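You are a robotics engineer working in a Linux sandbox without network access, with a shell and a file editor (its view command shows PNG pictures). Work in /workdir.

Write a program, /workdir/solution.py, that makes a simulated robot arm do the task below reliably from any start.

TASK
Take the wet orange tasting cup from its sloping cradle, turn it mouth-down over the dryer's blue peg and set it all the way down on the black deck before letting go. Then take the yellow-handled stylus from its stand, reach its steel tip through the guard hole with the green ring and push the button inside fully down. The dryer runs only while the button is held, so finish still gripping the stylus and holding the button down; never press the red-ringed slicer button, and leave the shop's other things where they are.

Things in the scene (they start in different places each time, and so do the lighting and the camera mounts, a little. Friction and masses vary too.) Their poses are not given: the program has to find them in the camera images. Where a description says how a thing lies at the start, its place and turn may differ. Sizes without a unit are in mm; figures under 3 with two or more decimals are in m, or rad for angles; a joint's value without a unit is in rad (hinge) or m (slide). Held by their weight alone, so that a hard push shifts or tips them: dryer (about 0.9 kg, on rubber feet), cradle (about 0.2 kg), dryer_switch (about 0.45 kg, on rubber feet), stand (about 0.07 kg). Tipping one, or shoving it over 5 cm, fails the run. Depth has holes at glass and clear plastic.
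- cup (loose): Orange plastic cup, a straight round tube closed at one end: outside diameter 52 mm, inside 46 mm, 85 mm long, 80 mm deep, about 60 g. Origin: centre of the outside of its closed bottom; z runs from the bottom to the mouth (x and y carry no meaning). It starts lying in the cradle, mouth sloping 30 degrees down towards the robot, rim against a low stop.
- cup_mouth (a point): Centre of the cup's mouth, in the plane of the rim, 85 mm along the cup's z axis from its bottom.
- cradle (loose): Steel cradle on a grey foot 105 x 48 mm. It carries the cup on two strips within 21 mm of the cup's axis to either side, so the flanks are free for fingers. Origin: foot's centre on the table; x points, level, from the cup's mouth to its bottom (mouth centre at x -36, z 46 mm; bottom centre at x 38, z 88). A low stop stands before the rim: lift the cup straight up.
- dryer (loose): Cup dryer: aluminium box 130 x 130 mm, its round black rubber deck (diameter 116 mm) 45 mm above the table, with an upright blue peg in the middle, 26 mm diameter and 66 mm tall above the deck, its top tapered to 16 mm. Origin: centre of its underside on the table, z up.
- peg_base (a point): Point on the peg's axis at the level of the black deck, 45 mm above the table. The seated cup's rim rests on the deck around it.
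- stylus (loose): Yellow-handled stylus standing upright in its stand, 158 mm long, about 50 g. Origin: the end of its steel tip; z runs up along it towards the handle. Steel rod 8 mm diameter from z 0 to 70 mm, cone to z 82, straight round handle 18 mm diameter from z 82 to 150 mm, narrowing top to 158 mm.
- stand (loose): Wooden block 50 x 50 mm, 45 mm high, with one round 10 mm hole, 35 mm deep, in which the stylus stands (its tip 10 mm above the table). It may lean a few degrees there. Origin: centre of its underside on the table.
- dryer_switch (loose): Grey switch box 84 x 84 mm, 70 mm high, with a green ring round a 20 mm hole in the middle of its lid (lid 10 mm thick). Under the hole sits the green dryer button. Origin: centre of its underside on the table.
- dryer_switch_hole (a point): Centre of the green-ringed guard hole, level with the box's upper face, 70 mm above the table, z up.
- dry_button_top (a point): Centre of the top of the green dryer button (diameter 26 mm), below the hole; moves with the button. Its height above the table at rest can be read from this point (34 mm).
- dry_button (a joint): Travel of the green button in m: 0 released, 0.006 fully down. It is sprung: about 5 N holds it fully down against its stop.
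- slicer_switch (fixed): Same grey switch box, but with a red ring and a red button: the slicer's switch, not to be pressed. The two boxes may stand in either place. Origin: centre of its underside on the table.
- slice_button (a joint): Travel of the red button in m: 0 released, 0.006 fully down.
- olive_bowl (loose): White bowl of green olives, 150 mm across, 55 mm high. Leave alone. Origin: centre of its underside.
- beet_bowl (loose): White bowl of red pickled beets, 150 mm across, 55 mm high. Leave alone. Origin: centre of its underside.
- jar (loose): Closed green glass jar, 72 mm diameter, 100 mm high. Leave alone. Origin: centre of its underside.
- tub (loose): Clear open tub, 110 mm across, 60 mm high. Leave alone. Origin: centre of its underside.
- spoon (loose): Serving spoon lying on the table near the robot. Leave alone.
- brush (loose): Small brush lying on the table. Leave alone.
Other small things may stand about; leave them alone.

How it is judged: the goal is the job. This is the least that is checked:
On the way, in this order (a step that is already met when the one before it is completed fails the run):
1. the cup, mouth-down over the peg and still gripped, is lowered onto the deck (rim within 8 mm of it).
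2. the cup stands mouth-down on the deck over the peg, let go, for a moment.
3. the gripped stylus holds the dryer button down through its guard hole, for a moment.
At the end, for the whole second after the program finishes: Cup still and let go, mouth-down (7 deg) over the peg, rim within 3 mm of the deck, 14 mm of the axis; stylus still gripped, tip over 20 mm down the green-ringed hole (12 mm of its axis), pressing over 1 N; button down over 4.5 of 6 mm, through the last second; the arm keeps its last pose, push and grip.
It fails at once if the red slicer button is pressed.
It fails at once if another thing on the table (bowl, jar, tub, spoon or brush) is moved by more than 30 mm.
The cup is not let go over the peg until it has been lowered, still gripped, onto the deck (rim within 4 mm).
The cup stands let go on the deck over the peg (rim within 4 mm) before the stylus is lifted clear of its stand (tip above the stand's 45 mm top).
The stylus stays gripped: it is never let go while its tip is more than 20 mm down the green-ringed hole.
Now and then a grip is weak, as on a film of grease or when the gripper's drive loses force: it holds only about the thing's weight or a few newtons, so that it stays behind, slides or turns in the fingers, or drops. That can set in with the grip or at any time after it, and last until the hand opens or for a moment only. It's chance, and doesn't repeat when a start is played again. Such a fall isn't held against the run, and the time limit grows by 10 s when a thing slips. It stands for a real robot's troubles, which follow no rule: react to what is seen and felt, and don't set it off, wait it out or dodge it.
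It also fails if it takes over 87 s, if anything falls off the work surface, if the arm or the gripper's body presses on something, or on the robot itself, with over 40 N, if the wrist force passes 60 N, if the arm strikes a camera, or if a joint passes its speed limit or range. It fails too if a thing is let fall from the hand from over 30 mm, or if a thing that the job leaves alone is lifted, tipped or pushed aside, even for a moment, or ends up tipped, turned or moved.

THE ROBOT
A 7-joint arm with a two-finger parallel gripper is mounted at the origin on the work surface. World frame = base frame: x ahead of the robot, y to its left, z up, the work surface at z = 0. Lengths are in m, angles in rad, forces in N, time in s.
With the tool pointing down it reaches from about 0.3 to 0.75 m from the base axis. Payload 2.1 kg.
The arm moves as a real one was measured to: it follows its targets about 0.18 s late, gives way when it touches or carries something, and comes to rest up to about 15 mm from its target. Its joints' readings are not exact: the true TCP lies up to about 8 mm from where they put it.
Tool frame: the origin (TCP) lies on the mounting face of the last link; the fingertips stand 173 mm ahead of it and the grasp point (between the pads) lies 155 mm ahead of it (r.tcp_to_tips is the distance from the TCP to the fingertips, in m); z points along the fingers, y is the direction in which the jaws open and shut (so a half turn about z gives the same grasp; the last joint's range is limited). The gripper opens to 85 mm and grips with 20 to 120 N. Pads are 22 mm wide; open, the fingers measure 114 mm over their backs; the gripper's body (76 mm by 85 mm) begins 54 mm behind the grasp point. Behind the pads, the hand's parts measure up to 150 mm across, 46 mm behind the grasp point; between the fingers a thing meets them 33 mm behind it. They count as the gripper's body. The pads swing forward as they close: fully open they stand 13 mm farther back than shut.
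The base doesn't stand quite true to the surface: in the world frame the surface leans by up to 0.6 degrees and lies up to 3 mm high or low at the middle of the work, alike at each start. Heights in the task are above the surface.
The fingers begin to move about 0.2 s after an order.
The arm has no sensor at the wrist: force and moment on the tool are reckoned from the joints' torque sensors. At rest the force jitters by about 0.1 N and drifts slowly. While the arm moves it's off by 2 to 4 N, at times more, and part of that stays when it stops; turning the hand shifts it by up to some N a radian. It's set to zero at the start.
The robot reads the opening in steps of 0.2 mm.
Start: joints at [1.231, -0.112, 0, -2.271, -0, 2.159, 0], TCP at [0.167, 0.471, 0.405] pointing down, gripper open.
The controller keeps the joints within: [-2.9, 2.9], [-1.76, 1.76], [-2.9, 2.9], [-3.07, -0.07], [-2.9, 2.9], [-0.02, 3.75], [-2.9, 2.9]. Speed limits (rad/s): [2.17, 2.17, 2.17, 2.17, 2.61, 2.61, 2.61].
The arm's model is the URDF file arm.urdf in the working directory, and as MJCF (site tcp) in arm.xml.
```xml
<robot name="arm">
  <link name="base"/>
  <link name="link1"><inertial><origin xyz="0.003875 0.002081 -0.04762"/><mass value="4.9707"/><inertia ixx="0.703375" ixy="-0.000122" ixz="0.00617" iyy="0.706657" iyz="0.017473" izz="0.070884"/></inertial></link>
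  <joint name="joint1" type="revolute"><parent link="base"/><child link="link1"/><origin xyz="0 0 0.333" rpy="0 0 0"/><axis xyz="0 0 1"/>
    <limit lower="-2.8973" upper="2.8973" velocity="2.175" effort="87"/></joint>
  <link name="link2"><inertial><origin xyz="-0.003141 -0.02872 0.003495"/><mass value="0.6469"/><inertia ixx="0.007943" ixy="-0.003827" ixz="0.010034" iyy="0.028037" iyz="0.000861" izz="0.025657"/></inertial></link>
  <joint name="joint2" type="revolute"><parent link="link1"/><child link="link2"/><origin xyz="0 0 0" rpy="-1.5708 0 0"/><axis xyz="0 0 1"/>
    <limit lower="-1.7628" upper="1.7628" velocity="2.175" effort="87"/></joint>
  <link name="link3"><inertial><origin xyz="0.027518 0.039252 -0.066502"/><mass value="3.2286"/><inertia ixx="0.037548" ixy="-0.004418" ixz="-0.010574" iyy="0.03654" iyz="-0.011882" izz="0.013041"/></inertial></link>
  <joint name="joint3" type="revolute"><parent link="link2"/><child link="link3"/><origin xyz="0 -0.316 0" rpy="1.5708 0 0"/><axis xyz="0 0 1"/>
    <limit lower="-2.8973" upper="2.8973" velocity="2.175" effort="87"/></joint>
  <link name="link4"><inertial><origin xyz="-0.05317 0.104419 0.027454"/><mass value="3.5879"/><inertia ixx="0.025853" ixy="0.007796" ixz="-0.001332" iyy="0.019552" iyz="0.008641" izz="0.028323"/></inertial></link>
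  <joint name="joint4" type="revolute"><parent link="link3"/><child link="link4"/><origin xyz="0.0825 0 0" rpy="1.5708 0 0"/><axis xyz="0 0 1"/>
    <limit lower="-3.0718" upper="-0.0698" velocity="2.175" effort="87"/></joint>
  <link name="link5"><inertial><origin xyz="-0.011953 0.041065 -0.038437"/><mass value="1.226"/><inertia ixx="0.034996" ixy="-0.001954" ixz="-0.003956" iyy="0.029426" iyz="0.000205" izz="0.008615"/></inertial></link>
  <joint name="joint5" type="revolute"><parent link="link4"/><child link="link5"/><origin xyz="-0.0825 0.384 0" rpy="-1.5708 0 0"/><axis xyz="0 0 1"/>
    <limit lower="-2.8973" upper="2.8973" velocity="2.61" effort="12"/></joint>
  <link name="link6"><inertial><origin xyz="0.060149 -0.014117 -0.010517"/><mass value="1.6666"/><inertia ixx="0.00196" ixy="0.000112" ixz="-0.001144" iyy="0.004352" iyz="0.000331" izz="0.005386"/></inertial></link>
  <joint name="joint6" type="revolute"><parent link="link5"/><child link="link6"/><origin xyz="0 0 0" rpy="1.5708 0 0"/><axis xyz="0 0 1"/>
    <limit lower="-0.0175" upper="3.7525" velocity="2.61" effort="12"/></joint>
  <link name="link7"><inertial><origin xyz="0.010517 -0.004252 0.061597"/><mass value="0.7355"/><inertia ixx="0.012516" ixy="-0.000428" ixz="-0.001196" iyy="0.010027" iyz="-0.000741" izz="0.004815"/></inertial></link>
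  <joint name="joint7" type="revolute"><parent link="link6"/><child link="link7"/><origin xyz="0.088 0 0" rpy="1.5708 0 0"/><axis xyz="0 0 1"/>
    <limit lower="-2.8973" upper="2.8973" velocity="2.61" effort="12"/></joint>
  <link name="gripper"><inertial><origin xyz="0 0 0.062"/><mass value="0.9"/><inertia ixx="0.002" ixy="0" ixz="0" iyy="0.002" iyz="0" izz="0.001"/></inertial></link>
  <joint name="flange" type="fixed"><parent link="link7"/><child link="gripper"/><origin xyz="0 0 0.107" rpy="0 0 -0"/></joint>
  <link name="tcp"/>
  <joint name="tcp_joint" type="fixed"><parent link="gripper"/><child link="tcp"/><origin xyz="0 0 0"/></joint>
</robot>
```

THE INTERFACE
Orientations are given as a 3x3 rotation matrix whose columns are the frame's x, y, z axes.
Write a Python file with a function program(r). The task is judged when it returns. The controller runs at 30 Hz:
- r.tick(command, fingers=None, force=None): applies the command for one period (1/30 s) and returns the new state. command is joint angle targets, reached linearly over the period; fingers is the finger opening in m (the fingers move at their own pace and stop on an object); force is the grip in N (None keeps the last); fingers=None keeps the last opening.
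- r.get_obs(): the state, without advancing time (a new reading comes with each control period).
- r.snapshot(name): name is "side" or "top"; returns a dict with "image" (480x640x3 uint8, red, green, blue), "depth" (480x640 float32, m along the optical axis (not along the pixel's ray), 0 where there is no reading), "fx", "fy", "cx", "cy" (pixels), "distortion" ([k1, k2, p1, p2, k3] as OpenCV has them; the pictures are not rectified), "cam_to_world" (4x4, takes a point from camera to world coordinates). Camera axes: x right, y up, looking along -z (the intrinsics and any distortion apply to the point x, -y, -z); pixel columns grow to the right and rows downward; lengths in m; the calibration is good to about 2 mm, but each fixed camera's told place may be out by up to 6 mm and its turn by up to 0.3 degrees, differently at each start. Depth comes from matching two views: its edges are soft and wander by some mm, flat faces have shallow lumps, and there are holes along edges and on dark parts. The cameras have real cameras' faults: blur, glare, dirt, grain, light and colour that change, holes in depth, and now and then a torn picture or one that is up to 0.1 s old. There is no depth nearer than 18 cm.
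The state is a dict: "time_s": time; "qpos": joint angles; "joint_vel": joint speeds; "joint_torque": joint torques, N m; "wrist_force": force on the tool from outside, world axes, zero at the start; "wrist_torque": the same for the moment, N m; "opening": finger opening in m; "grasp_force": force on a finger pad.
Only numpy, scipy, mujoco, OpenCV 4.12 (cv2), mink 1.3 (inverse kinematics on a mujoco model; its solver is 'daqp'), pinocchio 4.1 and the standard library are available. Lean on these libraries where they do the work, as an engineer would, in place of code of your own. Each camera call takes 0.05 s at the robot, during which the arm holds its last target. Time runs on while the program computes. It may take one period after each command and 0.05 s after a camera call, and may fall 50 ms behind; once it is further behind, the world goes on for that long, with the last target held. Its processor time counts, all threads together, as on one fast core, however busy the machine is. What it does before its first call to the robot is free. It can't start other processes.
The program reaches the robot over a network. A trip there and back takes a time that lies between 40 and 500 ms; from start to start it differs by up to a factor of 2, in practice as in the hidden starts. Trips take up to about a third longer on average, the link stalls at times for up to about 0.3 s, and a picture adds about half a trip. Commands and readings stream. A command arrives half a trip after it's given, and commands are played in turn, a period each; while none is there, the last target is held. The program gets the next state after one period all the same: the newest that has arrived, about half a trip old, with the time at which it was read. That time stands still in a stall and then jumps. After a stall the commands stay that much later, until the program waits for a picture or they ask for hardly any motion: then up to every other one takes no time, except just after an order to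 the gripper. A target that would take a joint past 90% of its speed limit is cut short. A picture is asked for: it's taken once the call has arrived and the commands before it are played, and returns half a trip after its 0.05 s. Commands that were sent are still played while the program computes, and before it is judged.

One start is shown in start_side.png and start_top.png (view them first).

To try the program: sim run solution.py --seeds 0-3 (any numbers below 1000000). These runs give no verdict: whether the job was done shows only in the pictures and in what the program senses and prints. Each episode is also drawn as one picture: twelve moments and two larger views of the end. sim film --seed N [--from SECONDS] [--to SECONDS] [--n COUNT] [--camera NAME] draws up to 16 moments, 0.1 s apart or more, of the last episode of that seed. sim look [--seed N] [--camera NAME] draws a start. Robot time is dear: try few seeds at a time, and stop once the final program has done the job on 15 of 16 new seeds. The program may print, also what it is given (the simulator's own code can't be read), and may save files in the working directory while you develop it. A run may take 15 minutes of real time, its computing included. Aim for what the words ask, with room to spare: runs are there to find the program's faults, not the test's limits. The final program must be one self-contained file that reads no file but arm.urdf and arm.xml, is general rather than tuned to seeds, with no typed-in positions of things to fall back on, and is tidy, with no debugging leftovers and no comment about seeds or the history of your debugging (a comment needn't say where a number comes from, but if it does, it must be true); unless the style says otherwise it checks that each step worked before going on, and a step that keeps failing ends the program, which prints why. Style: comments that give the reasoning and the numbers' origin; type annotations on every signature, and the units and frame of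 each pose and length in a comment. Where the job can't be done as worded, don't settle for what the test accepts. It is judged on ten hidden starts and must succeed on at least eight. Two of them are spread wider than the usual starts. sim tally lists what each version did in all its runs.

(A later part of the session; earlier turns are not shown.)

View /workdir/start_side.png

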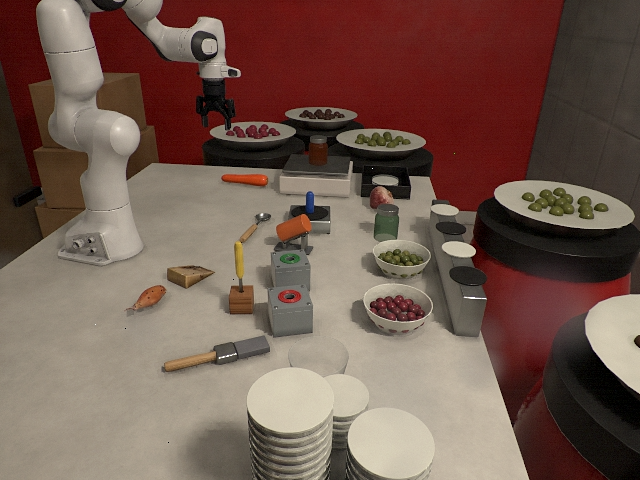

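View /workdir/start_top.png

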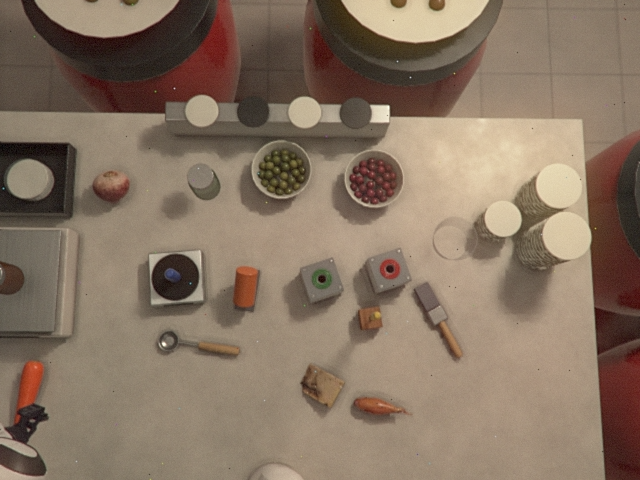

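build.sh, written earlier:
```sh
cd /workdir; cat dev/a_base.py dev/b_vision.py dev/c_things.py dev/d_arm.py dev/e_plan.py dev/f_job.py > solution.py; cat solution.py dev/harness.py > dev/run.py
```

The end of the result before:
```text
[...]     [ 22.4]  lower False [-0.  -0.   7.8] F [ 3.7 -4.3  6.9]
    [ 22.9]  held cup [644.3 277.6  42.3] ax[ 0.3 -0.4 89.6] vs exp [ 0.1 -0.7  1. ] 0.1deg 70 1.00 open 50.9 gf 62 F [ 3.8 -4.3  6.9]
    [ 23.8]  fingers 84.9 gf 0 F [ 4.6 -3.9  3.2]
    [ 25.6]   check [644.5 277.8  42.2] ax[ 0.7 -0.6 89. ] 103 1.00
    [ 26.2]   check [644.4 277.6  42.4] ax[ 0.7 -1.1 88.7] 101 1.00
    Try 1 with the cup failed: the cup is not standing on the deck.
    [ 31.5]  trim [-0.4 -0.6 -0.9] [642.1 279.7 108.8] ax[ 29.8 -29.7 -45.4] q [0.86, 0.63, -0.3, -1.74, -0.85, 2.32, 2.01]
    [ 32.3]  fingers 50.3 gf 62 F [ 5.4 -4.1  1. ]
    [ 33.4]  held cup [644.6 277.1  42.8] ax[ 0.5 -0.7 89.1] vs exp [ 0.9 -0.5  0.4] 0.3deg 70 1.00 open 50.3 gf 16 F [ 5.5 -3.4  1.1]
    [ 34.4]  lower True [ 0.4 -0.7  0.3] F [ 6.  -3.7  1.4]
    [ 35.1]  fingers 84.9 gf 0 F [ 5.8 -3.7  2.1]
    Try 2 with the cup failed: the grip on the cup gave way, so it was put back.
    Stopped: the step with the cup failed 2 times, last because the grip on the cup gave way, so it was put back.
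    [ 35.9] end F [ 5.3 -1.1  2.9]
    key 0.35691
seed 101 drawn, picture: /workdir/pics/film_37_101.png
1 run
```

```bash
cd /workdir && python - <<'E'
import sys; sys.path.insert(0,'dev')
from edit import sub
sub('dev/f_job.py',
("on_deck(seen, peg, 0.0035, np.radians(8))","on_deck(seen, peg, np.radians(8))"),
("on_deck(fit.pose, peg, 0.003, np.radians(5))","on_deck(fit.pose, peg, np.radians(5))"),
(("def on_deck(","def begin("),'''def on_deck(cup: Array, peg: Array, lean: float) -> bool:
    """Whether a cup that has been pushed down or let go, and is seen at this pose, is on the deck
    round the peg (m, table frame) and leans less than `lean` (rad).

    Heights from the cameras can be 3 mm out, so twice that is allowed. That is still proof: the
    only other thing that could bear the cup is the peg, on whose top it would stand 66 mm higher.
    """
    tilt = angle_between(cup[:3, 2], UP)
    return bool(np.linalg.norm((cup[:3, 3] - peg)[:2]) < 0.012 and tilt < lean
                and abs(cup[2, 3] - CUP.radius * np.sin(tilt) - peg[2]) < 0.006)


'''))
E
sh dev/build.sh; sim run dev/run.py --seeds 103
```

View /workdir/pics/film_36_103.png

```text
seed 103: ran (72.59 s, 4.75 s of it while the program computed)
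  peaks (forces smoothed over 0.04 s; joint_speed as a share of its limit): {'wrist_N': 12.97, 'joint_speed': 0.61}
  printed:
    [  1.8]  locate cup [492.7  48.9  45.6] ax[59.1  7.5 29.8]
    [  1.8]  locate stylus [476.4 -98.1   8.2] ax[-0.   0.1 89.9]
    [  1.8] peg [593.7 207.8  45. ] hole [ 599.  -348.4   70. ] delay 0.26
    [  5.0] calib [ 1.3  8.  -5.5] at [ 404.3 -122.5  203.5] ax[ -0.  -34.6 -55.4]
    [ 10.8]  correct [0.9 1.1 0.1]
    [ 10.8]  trim [0.9 1.1 0.1] [548.1  57.4  81.7] ax[-15.   -2.3 -74.8] q [0.09, 0.42, -0.0, -1.95, -0.01, 2.13, -0.06]
    [ 11.5]  fingers 50.9 gf 62 F [-2.5 -0.3 -2.1]
    [ 13.8]  held cup [494.8  50.8 121.5] ax[58.8  7.5 30. ] vs exp [1.1 0.2 0.3] 0.0deg 48 1.00 open 50.9 gf 62 F [-1.7 -1.5 -2.2]
    [ 18.0]  held cup [592.7 209.5 120.8] ax[ 0.7 -1.3 88.5] vs exp [-0.7  1.5 -1.3] 1.0deg 63 0.97 open 50.9 gf 62 F [-6.  -2.2 -0.5]
    [ 19.1]  correct [-0.2 -0.5 -0.4]
    [ 19.6]  held cup [592.8 208.5 122.6] ax[ 0.5 -1.1 88.8] vs exp [-0.4  0.9 -0. ] 0.8deg 65 0.97 open 50.9 gf 62 F [-5.9 -1.8 -0.1]
    [ 21.9]  lower True [-0.1  0.3 -0.2] F [-4.5 -1.9 -1.8]
    [ 23.1]  lower False [0.1 0.6 3.4] F [-7.6 -1.6  1.1]
    [ 23.6]  held cup [593.3 208.2  42.7] ax[ 0.1 -0.3 89.7] vs exp [-0.4 -0.6  0.4] 0.1deg 54 0.89 open 50.9 gf 62 F [-7.6 -1.6  1. ]
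    [ 24.5]  fingers 84.9 gf 0 F [-6.  -1.2 -1.5]
    The cup stands on the deck, 1 mm off the peg's axis.
    [ 30.0] calib [ 2.4  6.9 -4.4] at [ 446.7 -188.1  129.7] ax[ 29.5  16.6 -55.3]
    [ 35.4]  trim [ 0.2 -0.8 -0.1] [476.4 -97.8 139.2] ax[  0.   -0.1 -89.9] q [-0.23, 0.01, 0.0, -2.43, 0.01, 2.45, -0.5]
    [ 36.1]  fingers 16.3 gf 78 F [-1.5 -2.3 -0.6]
    [ 38.5]  held stylus [477.  -97.4  84. ] ax[ 0.2  0.2 89.8] vs exp [-0.1 -0.   0. ] 0.3deg 50 1.00 open 16.3 gf 78 F [-1.7 -1.4 -0.9]
    [ 41.2]  held stylus [ 612.8 -347.1   83.3] ax[-7.4 -0.  82.6] vs exp [12.4  0.   1.2] 7.4deg 34 0.79 open 16.3 gf 78 F [-3.7 -2.5 -2.5]
    [ 42.5]  correct [ 1.5  0.5 -0. ]
    [ 42.8]  held stylus [ 589.5 -347.9   83.2] ax[ 6.8  0.1 83.2] vs exp [-11.2  -0.    1.2] 6.9deg 51 1.00 open 16.3 gf 78 F [-3.6 -2.7 -2. ]
    [ 44.0]  correct [-0.4  2.   1.4]
    [ 44.3]  held stylus [ 584.6 -346.4   85.9] ax[ 9.7  0.  80.3] vs exp [-14.1  -0.    2.5] 9.7deg 32 0.89 open 16.3 gf 78 F [-2.5 -1.6 -1.6]
    [ 45.6]  correct [-1.1  2.4  1.2]
    [ 45.9]  held stylus [ 612.4 -345.9   82.8] ax[-9.8 -0.1 80.2] vs exp [14.6  0.  -0.4] 9.9deg 36 1.00 open 16.3 gf 78 F [-2.6 -1.8 -1.3]
    [ 47.2]  correct [ 1.3  0.5 -0.2]
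    Try 1 with the stylus failed: the stylus will not stay lined up.
    [ 50.2]  held stylus [ 612.6 -347.2   81.7] ax[-8.8 -0.1 81.2] vs exp [13.6  0.1  0.7] 8.9deg 41 0.89 open 16.3 gf 78 F [-2.3 -2.9 -2.1]
    [ 51.5]  correct [ 2.   0.2 -0.3]
    [ 51.8]  held stylus [ 587.6 -348.3   83.3] ax[ 8.9  0.1 81.1] vs exp [-13.5  -0.1   1.5] 9.0deg 43 1.00 open 16.3 gf 78 F [-2.8 -2.9 -0.6]
    [ 53.2]  correct [-0.9  2.5  1.5]
    [ 53.4]  held stylus [ 611.8 -345.8   83.5] ax[-8.8 -0.  81.2] vs exp [13.6  0.1  0.1] 8.8deg 40 0.79 open 16.3 gf 78 F [-1.2 -3.9 -1.3]
    [ 54.8]  correct [ 2.   0.2 -0.3]
    [ 55.0]  held stylus [ 599.  -348.2   82.6] ax[ 0.9  0.1 89.1] vs exp [-2.2  0.   0.9] 1.0deg 40 1.00 open 16.3 gf 78 F [-2.3 -3.1 -2.2]
    [ 56.4]  lower False [ 4.7  0.8 25.7] F [-2.4 -3.2 -1.3]
    [ 56.7]  held stylus [ 602.  -348.2   67.9] ax[ 1.1  0.3 88.9] vs exp [-2.  -0.   0.2] 1.2deg 30 1.00 open 16.3 gf 78 F [-2.4 -3.2 -1.3]
    [ 58.1]  correct [1.  1.4 0.9]
    [ 59.1]  correct [0.5 0.6 0.9]
    [ 60.3]  lower False [ 1.9 -0.1 27.5] F [-2.4 -3.2 -1.3]
    [ 60.6]  held stylus [ 600.9 -344.    69.2] ax[ 0.3  0.3 89.6] vs exp [-1.1 -0.  -0.3] 0.8deg 35 1.00 open 16.3 gf 78 F [-2.5 -3.4 -1.4]
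    [ 61.9]  correct [0.9 1.5 1. ]
    [ 63.0]  correct [0.1 0.9 0.7]
    [ 64.3]  lower False [ 1.6  0.3 27. ] F [-1.3 -2.  -2. ]
    [ 64.7]  held stylus [ 601.6 -353.8   69.1] ax[-0.4  0.3 89.5] vs exp [0.2 0.  0.1] 0.0deg 37 1.00 open 16.3 gf 78 F [-1.2 -2.  -1.9]
    [ 66.1]  correct [0.3 1.  0.7]
    [ 67.1]  correct [1.3 1.  0.7]
    [ 68.8]  lower True [0.8 1.  0.4] F [-3.2 -0.8 -1.2]
    [ 69.0]  held stylus [ 595.8 -347.5   43.4] ax[ 6.1  0.1 83.8] vs exp [-9.1 -0.1  1. ] 6.2deg 35 1.00 open 16.3 gf 78 F [-3.3 -0.8 -1.1]
    [ 71.0]  held stylus [ 597.1 -347.5   28.4] ax[ 5.9  0.1 84.1] vs exp [0.7 0.  0.9] 0.1deg 30 1.00 open 16.3 gf 79 F [-3.2 -3.  10.4]
    The button is held with 12 N, 42 mm down the hole.
    [ 71.0] end F [-3.2 -3.  10.4]
    key 0.34517
seed 103 drawn, picture: /workdir/pics/film_38_103.png
1 run
```

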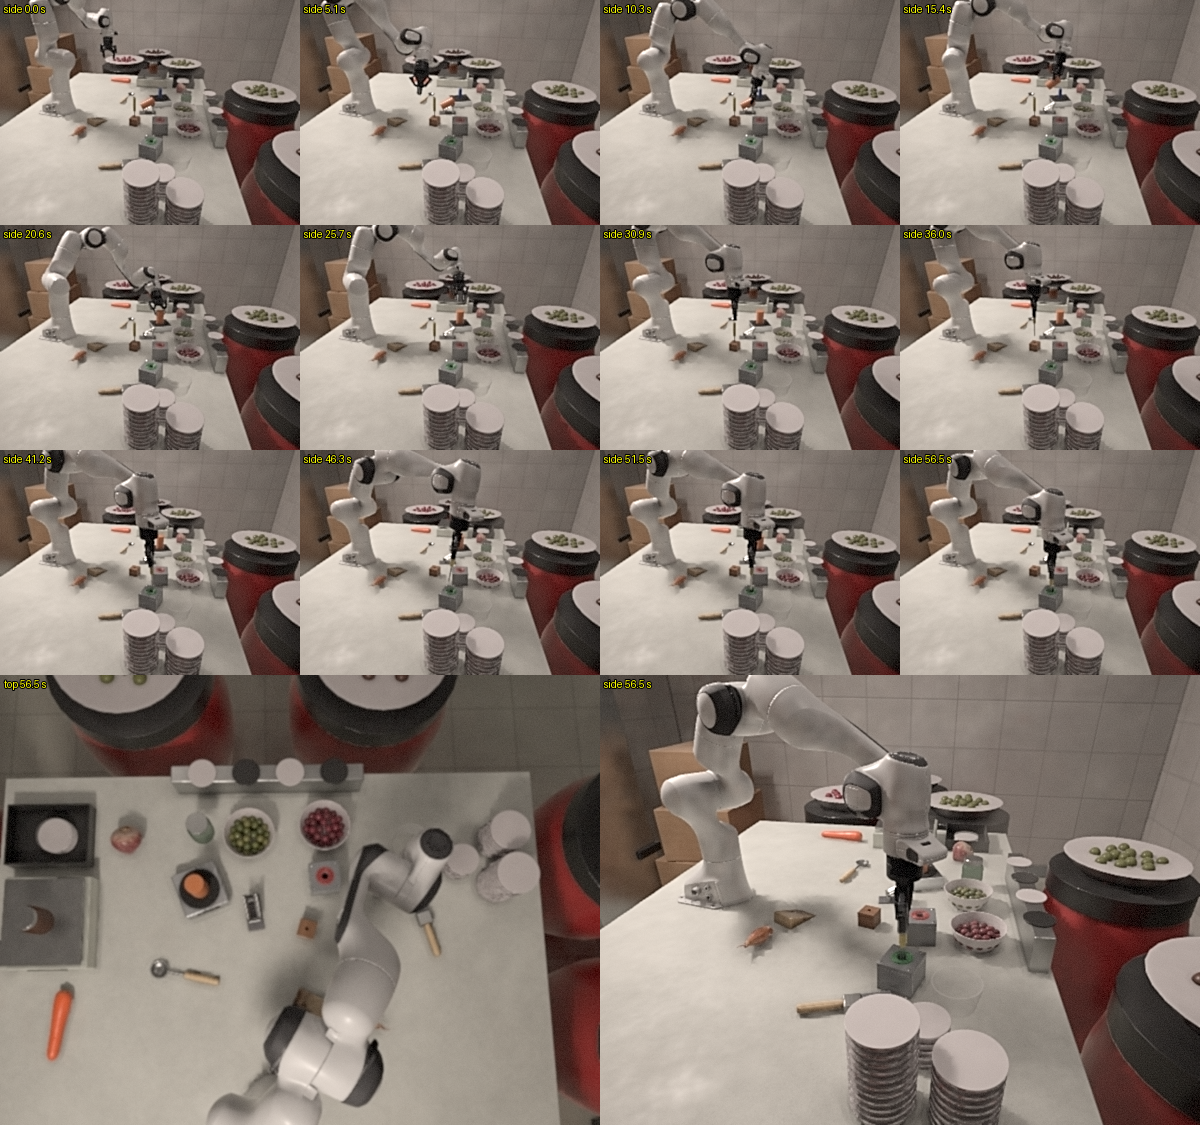

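```bash
cd /workdir && OMP_NUM_THREADS=1 python dev/vr.py 0.34517; cat dev/t11.py; ls data
```

View /workdir/pics/vr.png

```text
import sys,glob; sys.path.insert(0,'dev')
from vr import *
rng=np.random.default_rng(0)
for f in sorted(glob.glob('data/run_0*')):
    key=f[9:-4]; sh,log,fits,S=load(key); V=[View(S.cameras[m],[x]) for m,_,x in sh[:2]]; out=[]
    for th,z in ((CUP,.045),(STYLUS,.08)):
        e=[fit_outline(V[1:],th.parts,p,p,[.005]*3+[.05,.05,0],NARROW).share for p in [pose_of([rng.uniform(.25,.32),rng.uniform(-.5,.4),z]) for _ in range(15)]]
        out.append((round(np.median(e),2),round(max(e),2)))
    errs=[]; sh_=[]
    for k,n,name,hand,exp,pose,o in fits:
        if hand is None or k>len(sh): continue
        th=CUP if name=='cup' else STYLUS; W=views_of(sh,S,k,n,hand,o); sh_.append(locate_held(th,W,hand,exp).share)
        if pose[2,3]<.06 and th is STYLUS: continue
        for s,a in ((.01,0),(.025,0),(.0,.15),(.01,-.35),(.015,.7)):
            wrong=nudged(pose@pose_of(s*UP),hand,np.array([0,0,0,0,a,0])); g=locate_held(th,W,hand,wrong); e=np.linalg.norm((g.pose-pose)[:3,3])*1e3
            if e>3.5: errs.append((name[0],round(o['time_s']),s,a,round(e),round(g.share,2)))
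    print(key,'empty',np.array(out).ravel().tolist(),'true min %.2f'%min(sh_),errs)
ex1_0.33709.pkl
ex3_0.32196.pkl
ex3_0.34094.pkl
run_0.33215.pkl
run_0.33345.pkl
run_0.33625.pkl
run_0.33774.pkl
run_0.34517.pkl
run_0.34541.pkl
run_0.34845.pkl
run_0.35379.pkl
run_0.35691.pkl
run_0.36118.pkl
run_0.36338.pkl
run_0.36632.pkl
run_A12.pkl
run_B13.pkl
run_B14.pkl
run_C10.pkl
s0.pkl
s1.pkl
s2.pkl
s3.pkl
s4.pkl
s5.pkl
s6.pkl
s7.pkl
```

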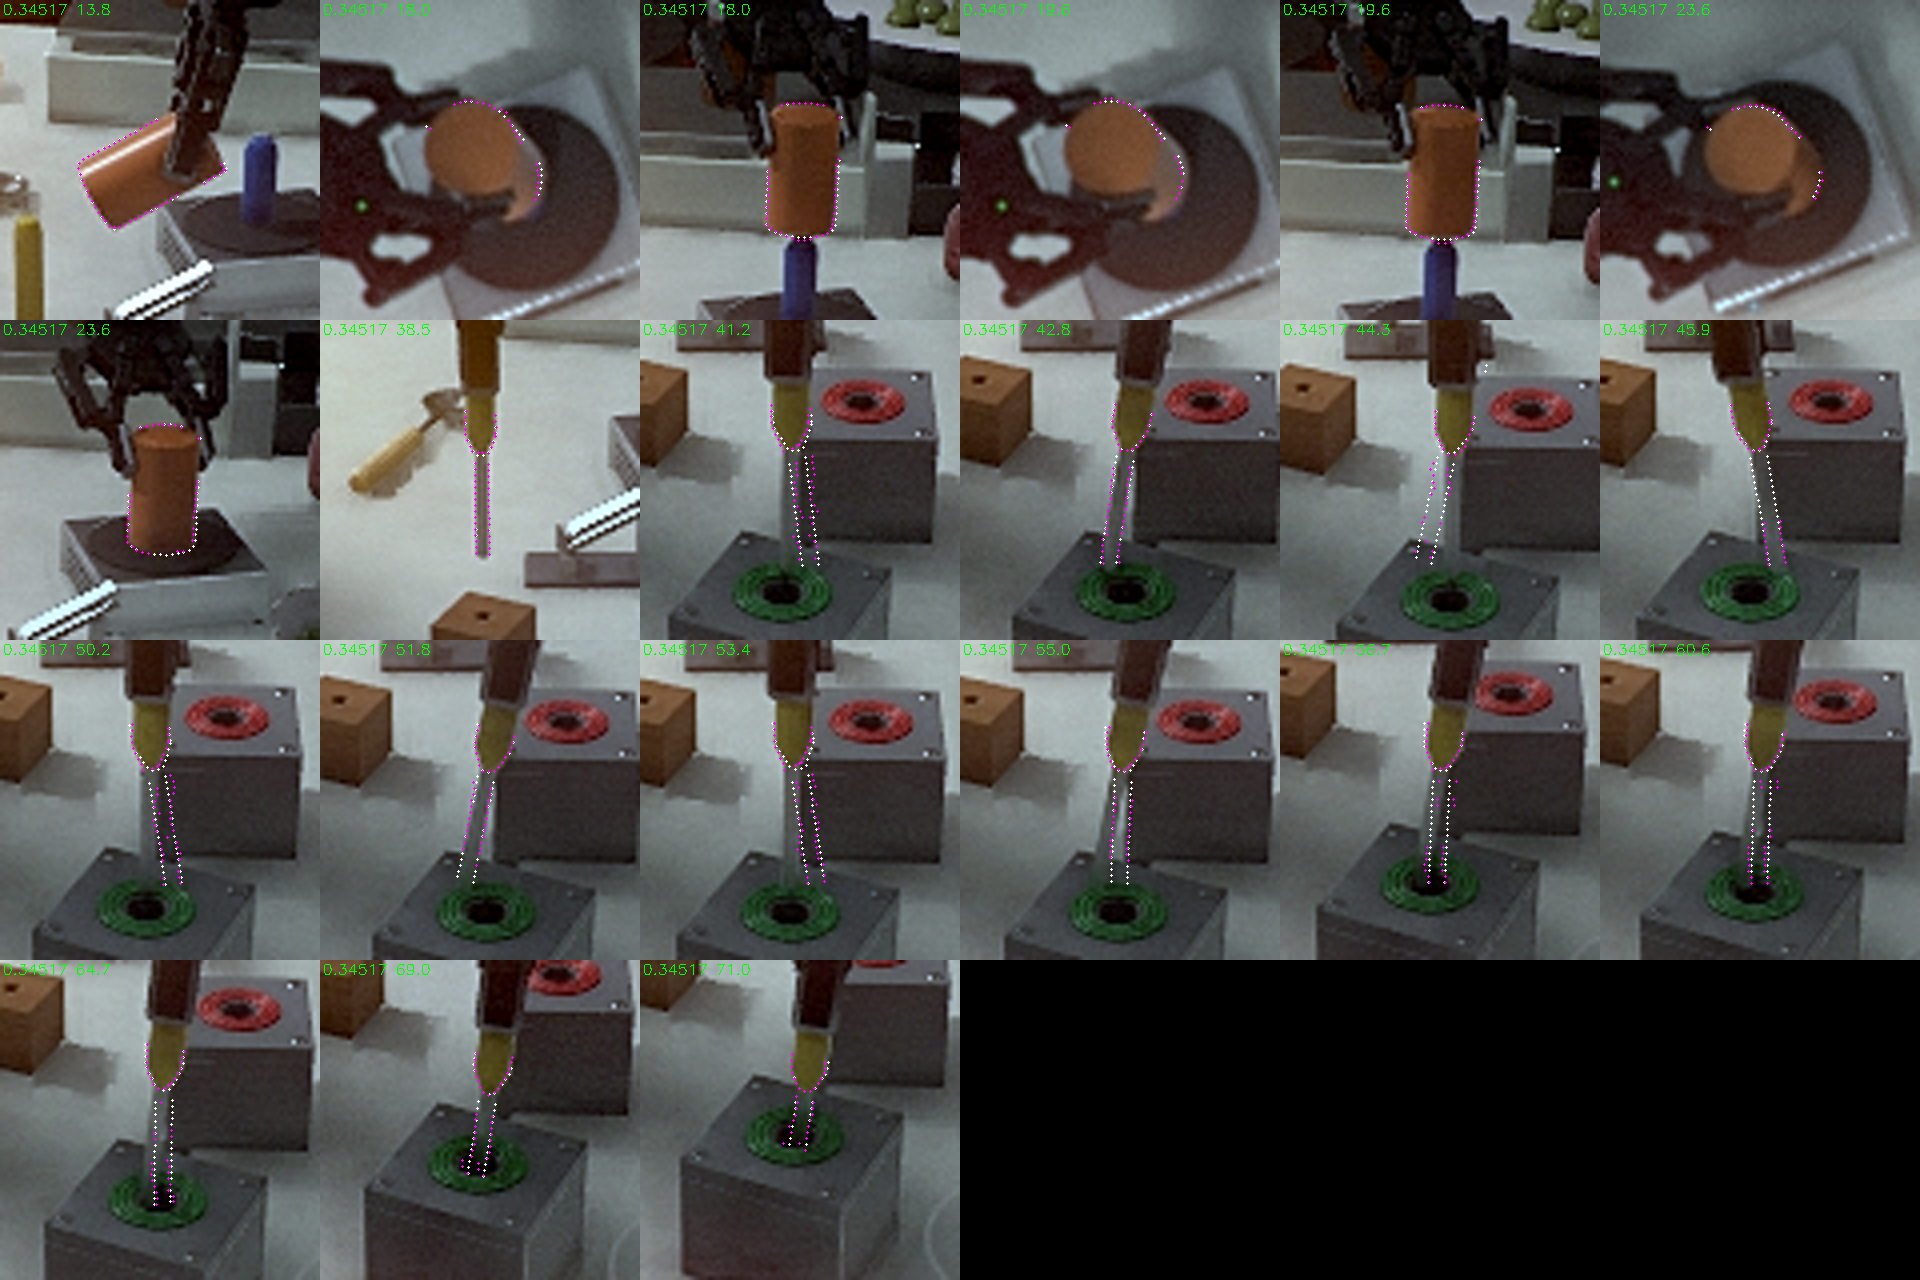

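```bash
cd /workdir && cat > dev/t15.py <<'E'
import sys,glob; sys.path.insert(0,'dev')
from vr import *
from multiprocessing import Pool
def one(f):
    key=f[9:-4]; sh,log,fits,S=load(key); errs=[]; d=[]; n_=0; out=''
    inh=None
    for k,n,name,hand,exp,pose,o in fits:
        if hand is None or k>len(sh): continue
        th=CUP if name=='cup' else STYLUS; W=views_of(sh,S,k,n,hand,o)
        if key=='0.34517' and th is STYLUS:
            if inh is None: inh=run=np.linalg.solve(hand,pose)
            exp=hand@inh; pose=exp; g=locate_held(th,W,hand,hand@run); run=np.linalg.solve(hand,g.pose); out+=f' {(g.pose-exp)[0,3]*1e3:.1f}/{g.share:.2f}'
        g=locate_held(th,W,hand,exp); d.append(round(np.linalg.norm((g.pose-pose)[:3,3])*1e3,1)); pose=g.pose
        if pose[2,3]<.06 and th is STYLUS: continue
        for s,a in ((.006,0),(.012,0),(.025,0),(0,.04),(0,-.07),(.0,.15),(.01,-.35),(.015,.7)):
            wrong=nudged(pose@pose_of(s*UP),hand,np.array([0,0,0,0,a,0])); g=locate_held(th,W,hand,wrong); e=np.linalg.norm((g.pose-pose)[:3,3])*1e3; n_+=1
            if e>3.5: errs.append((name[0],round(o['time_s']),s,a,round(e),round(g.share,2)))
    return key,max(d),out,n_,errs
R=Pool(6).map(one,sorted(glob.glob('data/run_0*')))
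for r in R: print(*r)
print(sum(len(r[-1]) for r in R),'of',sum(r[-2] for r in R))
E
echo BEFORE; OMP_NUM_THREADS=1 python dev/t15.py
python - <<'E'
import sys; sys.path.insert(0,'dev')
from edit import sub
sub('dev/c_things.py',
('''    fit = fit_outline(views, thing.parts, expected, hand, [0.003, 0.001, 0.005, 0.004, 0.02, 0.004], NARROW)
''','''    # The coloured part leads. A grey rod is easily mistaken for an edge of a grey box behind it,
    # so it may only refine the pose, and is no evidence of a slip.
    doubt = [0.003, 0.001, 0.005, 0.004, 0.02, 0.004]
    fit = fit_outline(views, thing.parts[:1], expected, hand, doubt, NARROW)
    if len(thing.parts) > 1:
        fit = fit_outline(views, thing.parts, fit.pose, hand, doubt, (2, 2))
    if fit.share > 0.95 and differs(thing, fit.pose, expected) < 0.003:
        return fit
'''),
("    return slipped if slipped.merit > 1.15 * fit.merit else fit","    return slipped if slipped.merit > 1.15 * fit.merit and slipped.share >= fit.share else fit"))
s=open('dev/f_job.py').read(); i=s.index('def differs('); j=s.index('def on_deck('); d=s[i:j]
open('dev/f_job.py','w').write(s[:i]+s[j:])
sub('dev/c_things.py',("def reversed_pose(",d+"def reversed_pose("))
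E
sh dev/build.sh; echo AFTER; OMP_NUM_THREADS=1 python dev/t15.py
```

```text
BEFORE
0.33215 0.0  80 [('s', 59, 0.006, 0, 6, 1.0), ('s', 59, 0.012, 0, 12, 1.0), ('s', 59, 0.025, 0, 25, 0.5), ('s', 59, 0, -0.07, 13, 1.0), ('s', 59, 0.0, 0.15, 14, 1.0), ('s', 59, 0.01, -0.35, 52, 0.75), ('s', 59, 0.015, 0.7, 75, 0.4), ('s', 60, 0.006, 0, 6, 1.0), ('s', 60, 0.012, 0, 12, 1.0), ('s', 60, 0.025, 0, 25, 1.0), ('s', 60, 0, -0.07, 13, 1.0), ('s', 60, 0.0, 0.15, 23, 0.12), ('s', 60, 0.01, -0.35, 52, 0.75), ('s', 60, 0.015, 0.7, 74, 0.47), ('s', 61, 0.006, 0, 6, 1.0), ('s', 61, 0.012, 0, 12, 1.0), ('s', 61, 0.025, 0, 25, 0.5), ('s', 61, 0, -0.07, 13, 1.0), ('s', 61, 0.0, 0.15, 23, 0.14), ('s', 61, 0.01, -0.35, 39, 1.0), ('s', 61, 0.015, 0.7, 74, 0.4), ('s', 64, 0.012, 0, 5, 1.0), ('s', 64, 0, 0.04, 4, 1.0), ('s', 64, 0, -0.07, 8, 1.0), ('s', 66, 0.012, 0, 5, 0.96), ('s', 66, 0, 0.04, 5, 1.0), ('s', 66, 0, -0.07, 8, 1.0), ('s', 66, 0.0, 0.15, 17, 0.92)]
0.33345 0.0  72 [('c', 56, 0.006, 0, 5, 0.83), ('c', 56, 0.012, 0, 27, 0.75), ('c', 56, 0.025, 0, 8, 0.78), ('c', 56, 0, -0.07, 5, 0.78), ('c', 56, 0.0, 0.15, 11, 0.71), ('c', 56, 0.01, -0.35, 27, 0.71), ('c', 56, 0.015, 0.7, 5, 0.79), ('c', 59, 0, -0.07, 4, 1.0), ('c', 60, 0, -0.07, 4, 0.97)]
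0.33625 0.1  64 []
0.33774 5.6  48 [('c', 19, 0.015, 0.7, 31, 0.47)]
0.34517 15.0  -0.1/1.00 12.4/0.79 1.3/1.00 -12.9/0.89 1.2/1.00 14.9/0.89 1.4/1.00 14.9/0.79 12.7/1.00 10.7/1.00 9.6/1.00 9.8/1.00 0.7/1.00 1.4/1.00 128 [('c', 18, 0, -0.07, 5, 1.0), ('c', 20, 0, -0.07, 4, 1.0), ('s', 41, 0.0, 0.15, 10, 0.59), ('s', 44, 0.012, 0, 28, 0.79), ('s', 44, 0.025, 0, 28, 0.84), ('s', 44, 0, -0.07, 28, 0.84), ('s', 44, 0.0, 0.15, 28, 0.79), ('s', 44, 0.01, -0.35, 28, 0.79), ('s', 44, 0.015, 0.7, 28, 0.84), ('s', 46, 0.015, 0.7, 16, 0.58), ('s', 52, 0.0, 0.15, 11, 1.0), ('s', 55, 0.0, 0.15, 11, 0.94), ('s', 57, 0.025, 0, 7, 1.0)]
0.34541 0.0  40 []
0.34845 0.0  56 [('c', 16, 0, -0.07, 4, 0.98), ('c', 18, 0, -0.07, 4, 0.95), ('s', 38, 0.01, -0.35, 21, 0.81)]
0.35379 1.6  48 [('c', 16, 0, -0.07, 4, 0.9)]
0.35691 0.0  40 []
0.36118 0.1  48 []
0.36338 0.0  64 [('s', 65, 0.0, 0.15, 12, 0.83)]
0.36632 0.0  48 []
56 of 736
AFTER
0.33215 0.3  80 [('s', 59, 0.006, 0, 6, 1.0), ('s', 59, 0.012, 0, 12, 1.0), ('s', 59, 0.025, 0, 25, 0.5), ('s', 59, 0, -0.07, 13, 1.0), ('s', 59, 0.0, 0.15, 14, 1.0), ('s', 59, 0.01, -0.35, 53, 1.0), ('s', 59, 0.015, 0.7, 75, 0.4), ('s', 60, 0.006, 0, 6, 1.0), ('s', 60, 0.012, 0, 12, 1.0), ('s', 60, 0.025, 0, 25, 0.5), ('s', 60, 0, -0.07, 13, 1.0), ('s', 60, 0.0, 0.15, 22, 0.29), ('s', 60, 0.01, -0.35, 40, 1.0), ('s', 60, 0.015, 0.7, 74, 0.47), ('s', 61, 0.006, 0, 6, 1.0), ('s', 61, 0.012, 0, 12, 1.0), ('s', 61, 0.025, 0, 25, 1.0), ('s', 61, 0, -0.07, 13, 1.0), ('s', 61, 0.0, 0.15, 22, 0.0), ('s', 61, 0.01, -0.35, 52, 0.8), ('s', 61, 0.015, 0.7, 74, 0.44), ('s', 64, 0.012, 0, 4, 1.0), ('s', 64, 0, 0.04, 4, 1.0), ('s', 64, 0, -0.07, 8, 1.0), ('s', 64, 0.01, -0.35, 7, 1.0), ('s', 66, 0.012, 0, 4, 1.0), ('s', 66, 0, 0.04, 4, 1.0), ('s', 66, 0, -0.07, 8, 1.0), ('s', 66, 0.0, 0.15, 17, 0.92)]
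0.33345 0.1  72 [('c', 56, 0.006, 0, 5, 0.83), ('c', 56, 0.012, 0, 27, 0.75), ('c', 56, 0.025, 0, 8, 0.78), ('c', 56, 0, -0.07, 5, 0.78), ('c', 56, 0.0, 0.15, 11, 0.71), ('c', 56, 0.01, -0.35, 27, 0.71), ('c', 56, 0.015, 0.7, 5, 0.79), ('c', 59, 0, -0.07, 4, 1.0), ('c', 60, 0, -0.07, 4, 0.97)]
0.33625 0.1  64 []
0.33774 5.7  48 [('c', 19, 0.015, 0.7, 31, 0.47)]
0.34517 2.5  -0.1/1.00 0.5/1.00 1.0/1.00 1.0/1.00 1.2/1.00 0.8/1.00 1.2/1.00 1.3/1.00 1.3/1.00 2.3/1.00 1.5/1.00 1.7/1.00 0.9/1.00 1.5/1.00 128 [('c', 18, 0, -0.07, 5, 1.0), ('c', 20, 0, -0.07, 4, 1.0), ('s', 41, 0.025, 0, 12, 0.79), ('s', 41, 0, -0.07, 7, 1.0), ('s', 41, 0.0, 0.15, 12, 0.79), ('s', 41, 0.01, -0.35, 19, 0.53), ('s', 41, 0.015, 0.7, 12, 0.79), ('s', 44, 0.025, 0, 14, 0.84), ('s', 44, 0, -0.07, 9, 0.83), ('s', 44, 0.0, 0.15, 14, 0.84), ('s', 44, 0.01, -0.35, 22, 0.78), ('s', 44, 0.015, 0.7, 14, 0.84), ('s', 46, 0.025, 0, 16, 0.58), ('s', 46, 0.015, 0.7, 16, 0.58), ('s', 50, 0.025, 0, 15, 0.89), ('s', 50, 0, -0.07, 14, 0.89), ('s', 50, 0.0, 0.15, 15, 0.95), ('s', 50, 0.01, -0.35, 14, 0.89), ('s', 50, 0.015, 0.7, 14, 0.89), ('s', 52, 0.0, 0.15, 11, 1.0), ('s', 53, 0.025, 0, 14, 0.79), ('s', 53, 0, -0.07, 9, 0.89), ('s', 53, 0.0, 0.15, 14, 0.79), ('s', 53, 0.01, -0.35, 14, 0.79), ('s', 53, 0.015, 0.7, 14, 0.79), ('s', 55, 0.0, 0.15, 11, 1.0), ('s', 57, 0.025, 0, 7, 1.0), ('s', 65, 0.0, 0.15, 9, 1.0)]
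0.34541 0.8  40 []
0.34845 0.2  56 [('c', 16, 0, -0.07, 4, 0.98), ('c', 18, 0, -0.07, 4, 0.95), ('s', 38, 0.01, -0.35, 21, 0.81)]
0.35379 1.5  48 [('c', 16, 0, -0.07, 4, 0.9)]
0.35691 0.0  40 []
0.36118 0.2  48 []
0.36338 0.3  64 [('s', 65, 0.0, 0.15, 12, 0.89)]
0.36632 0.1  48 []
72 of 736
```

```bash
cd /workdir && python - <<'E'
import sys; sys.path.insert(0,'dev')
from edit import sub
sub('dev/c_things.py',
(("def locate_held(","\n    # It may have slipped further"),
'''def locate_held(thing: Thing, views: Sequence[View], hand: Array, expected: Array) -> Fit:
    """The pose of a thing in the fingers. The jaws centre it across y and keep it square to that,
    so it can only have slid along the hand's x and z and turned about its y."""
    def fit_from(guess: Array, doubt: Sequence[float], reaches: Sequence[float]) -> Fit:
        # The coloured part leads. A grey rod is easily mistaken for an edge of a grey box behind it,
        # so it may only refine the pose.
        found = fit_outline(views, thing.parts[:1], guess, hand, doubt, reaches)
        return fit_outline(views, thing.parts, found.pose, hand, doubt, (2, 2)) if thing.parts[1:] else found

    fit = fit_from(expected, [0.003, 0.001, 0.005, 0.004, 0.02, 0.004], NARROW)
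    if fit.share > 0.95 and differs(thing, fit.pose, expected) < 0.003:
        return fit'''),
('''    slipped = max((fit_outline(views, thing.parts, g, hand, [0.01, 0.001, 0.01, 0.004, 0.15, 0.004], WIDE)
                   for g in guesses), key=lambda f: f.merit)
''','''    slipped = max((fit_from(g, [0.01, 0.001, 0.01, 0.004, 0.15, 0.004], WIDE) for g in guesses), key=lambda f: f.merit)
'''))
E
cp solution.py /tmp/sol_prev.py; sh dev/build.sh; OMP_NUM_THREADS=1 python dev/t15.py | sed 's/(.s., \(59\|60\|61\),[^)]*), //g'
```

```text
0.33215 0.3  80 [('s', 64, 0.012, 0, 4, 1.0), ('s', 64, 0.025, 0, 4, 1.0), ('s', 64, 0, 0.04, 4, 1.0), ('s', 64, 0, -0.07, 8, 1.0), ('s', 64, 0.0, 0.15, 4, 1.0), ('s', 64, 0.01, -0.35, 4, 1.0), ('s', 66, 0.012, 0, 4, 1.0), ('s', 66, 0.025, 0, 4, 1.0), ('s', 66, 0, 0.04, 4, 1.0), ('s', 66, 0, -0.07, 8, 1.0), ('s', 66, 0.0, 0.15, 17, 0.92)]
0.33345 0.1  72 [('c', 56, 0.006, 0, 5, 0.83), ('c', 56, 0.012, 0, 27, 0.75), ('c', 56, 0.025, 0, 8, 0.78), ('c', 56, 0, -0.07, 5, 0.78), ('c', 56, 0.0, 0.15, 11, 0.71), ('c', 56, 0.01, -0.35, 27, 0.71), ('c', 56, 0.015, 0.7, 5, 0.79), ('c', 59, 0, -0.07, 4, 1.0), ('c', 60, 0, -0.07, 4, 0.97)]
0.33625 0.1  64 []
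0.33774 5.7  48 [('c', 19, 0.015, 0.7, 31, 0.47)]
0.34517 2.5  -0.1/1.00 0.5/1.00 1.0/1.00 1.0/1.00 1.2/1.00 0.8/1.00 1.2/1.00 1.3/1.00 1.3/1.00 2.3/1.00 1.5/1.00 1.7/1.00 0.9/1.00 1.5/1.00 128 [('c', 18, 0, -0.07, 5, 1.0), ('c', 20, 0, -0.07, 4, 1.0), ('s', 41, 0, -0.07, 10, 1.0), ('s', 41, 0.0, 0.15, 12, 0.79), ('s', 41, 0.01, -0.35, 8, 1.0), ('s', 43, 0.025, 0, 10, 1.0), ('s', 43, 0.01, -0.35, 10, 1.0), ('s', 43, 0.015, 0.7, 10, 1.0), ('s', 44, 0, -0.07, 12, 1.0), ('s', 44, 0.0, 0.15, 13, 0.74), ('s', 44, 0.01, -0.35, 14, 0.89), ('s', 50, 0.006, 0, 9, 1.0), ('s', 50, 0.012, 0, 10, 1.0), ('s', 50, 0.025, 0, 10, 1.0), ('s', 50, 0, -0.07, 9, 1.0), ('s', 50, 0.0, 0.15, 14, 0.84), ('s', 50, 0.01, -0.35, 12, 1.0), ('s', 50, 0.015, 0.7, 11, 1.0), ('s', 52, 0.0, 0.15, 11, 1.0), ('s', 53, 0.025, 0, 8, 0.95), ('s', 53, 0, -0.07, 13, 1.0), ('s', 53, 0.0, 0.15, 11, 0.8), ('s', 53, 0.01, -0.35, 12, 0.8), ('s', 53, 0.015, 0.7, 11, 0.8), ('s', 55, 0.0, 0.15, 11, 1.0), ('s', 57, 0.0, 0.15, 9, 1.0), ('s', 65, 0.0, 0.15, 9, 1.0), ('s', 65, 0.01, -0.35, 9, 1.0)]
0.34541 0.8  40 []
0.34845 0.2  56 [('c', 16, 0, -0.07, 4, 0.98), ('c', 18, 0, -0.07, 4, 0.95), ('s', 38, 0.01, -0.35, 9, 1.0)]
0.35379 1.5  48 [('c', 16, 0, -0.07, 4, 0.9)]
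0.35691 0.0  40 []
0.36118 0.2  48 []
0.36338 0.3  64 [('s', 65, 0.0, 0.15, 12, 0.89), ('s', 65, 0.01, -0.35, 11, 0.94)]
0.36632 0.1  48 []
77 of 736
```

```bash
cd /workdir && python - <<'E'
import sys; sys.path.insert(0,'dev')
from edit import sub
p=open('/tmp/sol_prev.py').read(); i=p.index('def locate_held('); j=p.index('# ------',i)
s=open('dev/c_things.py').read(); open('dev/c_things.py','w').write(s[:s.index('def locate_held(')]+p[i:j])
E
sh dev/build.sh; diff solution.py /tmp/sol_prev.py; sed -n '/^def locate_held/,/^# -----/p' solution.py; awk 'length>120{print FILENAME": "FNR": "length}' solution.py; md5sum solution.py; sim run dev/run.py --seeds 101,103 | grep -v "correct\|trim\|fingers"
```

```text
def locate_held(thing: Thing, views: Sequence[View], hand: Array, expected: Array) -> Fit:
    """The pose of a thing in the fingers. The jaws centre it across y and keep it square to that,
    so it can only have slid along the hand's x and z and turned about its y."""
    # The coloured part leads. A grey rod is easily mistaken for an edge of a grey box behind it,
    # so it may only refine the pose, and is no evidence of a slip.
    doubt = [0.003, 0.001, 0.005, 0.004, 0.02, 0.004]
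    fit = fit_outline(views, thing.parts[:1], expected, hand, doubt, NARROW)
    if len(thing.parts) > 1:
        fit = fit_outline(views, thing.parts, fit.pose, hand, doubt, (2, 2))
    if fit.share > 0.95 and differs(thing, fit.pose, expected) < 0.003:
        return fit
    # It may have slipped further than that search reaches, so try again from a looser start, and
    # from depth. Between the jaws nothing else has its colour: a faint tinge will do.
    guesses = [fit.pose]
    points = np.vstack([v.coloured(thing.parts[0].colour, 0.4 * thing.purity) for v in views])
    local = (points - hand[:3, 3]) @ hand[:3, :3]
    points = points[(np.linalg.norm(local, axis=1) < 0.1) & (np.abs(local[:, 1]) < thing.radius + 0.012)]
    if len(points) >= 8:
        starts = [nudged(expected, hand, np.array([0, 0, 0, 0, a, 0])) for a in (0.0, -0.6, 0.6)]
        rough = [fit_cloud(thing, points, start, hand, [0.01, 0, 0.01, 0, 0.3, 0]) for start in starts]
        guesses.append(min(rough, key=first)[1])
    slipped = max((fit_outline(views, thing.parts, g, hand, [0.01, 0.001, 0.01, 0.004, 0.15, 0.004], WIDE)
                   for g in guesses), key=lambda f: f.merit)
    return slipped if slipped.merit > 1.15 * fit.merit and slipped.share >= fit.share else fit


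# --------------------------------------------------------------------------------------- arm
9c9154f6d85f9850a6ed9b90801955ac  solution.py
seed 101: ran (45.23 s, 1.74 s of it while the program computed)
  peaks (forces smoothed over 0.04 s; joint_speed as a share of its limit): {'wrist_N': 13.88, 'joint_speed': 0.6}
  printed:
    [  1.6]  locate cup [530.7   6.4  45. ] ax[58.9 -7.1 30.1]
    [  1.6]  locate stylus [ 379.2 -276.     9. ] ax[-0.   0.1 89.9]
    [  1.6] peg [644.5 278.3  45. ] hole [ 612.7 -121.8   70. ] delay 0.26
    [  4.6] calib [-0.4 -0.7 -3.7] at [471.6   6.5 125.7] ax[  0.  -34.6 -55.4]
    [ 12.5]  held cup [532.1   8.2 119.8] ax[58.5 -7.2 30.5] vs exp [ 0.4 -0.  -0.7] 0.2deg 49 1.00 open 51.0 gf 62 F [ 2.4 -1.  -1.6]
    [ 16.1]  held cup [642.3 280.4 119. ] ax[ 1.  -1.2 88.5] vs exp [-1.4  2.2 -2.6] 1.1deg 69 0.96 open 51.0 gf 62 F [ 5.  -5.   4.5]
    [ 17.7]  held cup [643.2 278.6 121.3] ax[ 0.6 -0.7 89.1] vs exp [-0.3  0.8 -0.6] 0.5deg 68 0.96 open 51.0 gf 62 F [ 6.5 -4.5  4.6]
    [ 19.7]  lower True [-0.7 -0.1 -0.7] F [ 4.5 -4.5  2. ]
    [ 20.9]  lower True [-0.1 -0.3  2.5] F [ 2.5 -4.3  4.4]
    [ 22.0]  lower False [-0.  -0.   7.8] F [ 2.4 -4.8  6.9]
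    [ 22.5]  held cup [644.3 277.8  42.2] ax[ 0.2 -0.4 89.6] vs exp [ 0.2 -0.4  0.9] 0.1deg 68 1.00 open 51.0 gf 63 F [ 2.4 -4.7  7. ]
    The cup stands on the deck, 0 mm off the peg's axis.
    [ 28.4] calib [ 1.2 -2.3 -0.6] at [ 471.5 -337.4  133.1] ax[ -0.2  34.6 -55.4]
    [ 37.2]  held stylus [ 379.8 -274.7   86.8] ax[-0.   0.1 89.9] vs exp [0.5 0.2 2.2] 0.1deg 46 1.00 open 16.3 gf 78 F [ 3.1  1.9 -0.3]
    [ 39.9]  held stylus [ 611.6 -121.5   81.2] ax[-0.  0. 90.] vs exp [-2.  -0.  -0.4] 0.0deg 34 1.00 open 16.3 gf 78 F [ 2.7 -2.6 -1.3]
    [ 41.7]  lower True [ 0.  -0.4 -0.1] F [ 4.4 -1.3 -0.1]
    [ 42.0]  held stylus [ 612.9 -122.2   41.5] ax[-0.2  0.  89.8] vs exp [ 0.3 -0.  -0.4] 0.2deg 28 1.00 open 16.3 gf 78 F [ 4.4 -1.3 -0. ]
    [ 43.8]  held stylus [ 613.9 -122.4   27.3] ax[-0.7  0.  89.3] vs exp [ 0.9  0.  -0.2] 0.4deg 22 1.00 open 16.3 gf 79 F [ 4.1 -0.9 14.8]
    The button is held with 15 N, 43 mm down the hole.
    [ 43.8] end F [ 4.1 -0.9 14.8]
    key 0.35691
seed 103: ran (56.45 s, 2.97 s of it while the program computed)
  peaks (forces smoothed over 0.04 s; joint_speed as a share of its limit): {'wrist_N': 13.77, 'joint_speed': 0.61}
  printed:
    [  1.8]  locate cup [492.7  48.9  45.6] ax[59.1  7.5 29.8]
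    [  1.8]  locate stylus [476.4 -98.1   8.2] ax[-0.   0.1 89.9]
    [  1.8] peg [593.7 207.8  45. ] hole [ 599.  -348.4   70. ] delay 0.26
    [  4.9] calib [ 1.3  8.  -5.4] at [ 404.3 -122.5  203.5] ax[ -0.  -34.6 -55.4]
    [ 13.7]  held cup [494.8  50.8 121.6] ax[58.9  7.5 30. ] vs exp [1.2 0.2 0.3] 0.0deg 48 1.00 open 50.9 gf 62 F [-1.7 -2.1 -2.5]
    [ 17.9]  held cup [591.6 212.3 120. ] ax[ 1.7 -3.7 85.9] vs exp [-1.7  4.2 -2.1] 3.6deg 65 1.00 open 50.9 gf 62 F [-6.2 -2.4 -0.1]
    [ 19.6]  held cup [593.1 207.9 122.9] ax[ 0.2 -0.4 89.5] vs exp [-0.2  0.1  0.5] 0.1deg 63 0.97 open 50.9 gf 62 F [-6.2 -1.3  0.1]
    [ 21.7]  lower True [-0.2  0.4 -0.4] F [-4.3 -0.9 -0.6]
    [ 22.8]  lower False [0.1 0.7 3.7] F [-7.1 -1.3  3.1]
    [ 23.3]  held cup [593.6 207.   43.2] ax[ 0.1 -0.1 89.9] vs exp [-0.1 -1.9  0.5] 0.3deg 62 0.91 open 50.9 gf 62 F [-7.1 -1.3  2.9]
    The cup stands on the deck, 2 mm off the peg's axis.
    [ 29.9] calib [ 2.4  7.  -4.5] at [ 446.7 -187.9  129.6] ax[ 29.5  16.6 -55.3]
    [ 36.8]  held stylus [476.9 -99.    9.4] ax[ 0.1  0.1 89.8] vs exp [-0.1 -0.   0.3] 0.1deg 23 1.00 open 17.5 gf 14 F [-1.9 -1.8  0.4]
    [ 37.7]  lower True [0.3 0.  0.8] F [-2.  -1.7  0.2]
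    Try 1 with the stylus failed: the grip on the stylus gave way, so it was put back.
    [ 47.0]  held stylus [477.4 -97.3  84.4] ax[ 0.2  0.2 89.7] vs exp [0.4 0.1 0.5] 0.3deg 49 1.00 open 16.3 gf 78 F [-2.8 -0.6 -0.7]
    [ 49.6]  held stylus [ 600.7 -347.1   82.4] ax[ 0.1 -0.  89.9] vs exp [0.3 0.  0.3] 0.1deg 20 1.00 open 16.3 gf 78 F [-4.4 -2.3 -0.8]
    [ 50.8]  held stylus [ 599.4 -346.9   83. ] ax[ 0.1  0.  89.9] vs exp [-0.2  0.   0.3] 0.1deg 23 1.00 open 16.3 gf 78 F [-4.5 -2.8 -0.4]
    [ 52.8]  lower True [0.6 1.4 0.4] F [-1.9 -2.7 -0.5]
    [ 53.0]  held stylus [ 599.6 -346.9   42.6] ax[ 0. -0. 90.] vs exp [0.1 0.  0.2] 0.0deg 30 1.00 open 16.3 gf 78 F [-2.1 -2.7 -0.4]
    [ 54.9]  held stylus [ 599.6 -347.    27.9] ax[-0.  0. 90.] vs exp [0.2 0.  0.4] 0.0deg 26 1.00 open 16.3 gf 79 F [-2.7 -1.9 12.7]
    The button is held with 13 N, 42 mm down the hole.
    [ 54.9] end F [-2.7 -1.9 12.7]
    key 0.34517
seed 101 drawn, picture: /workdir/pics/film_40_101.png
seed 103 drawn, picture: /workdir/pics/film_40_103.png
2 run
```

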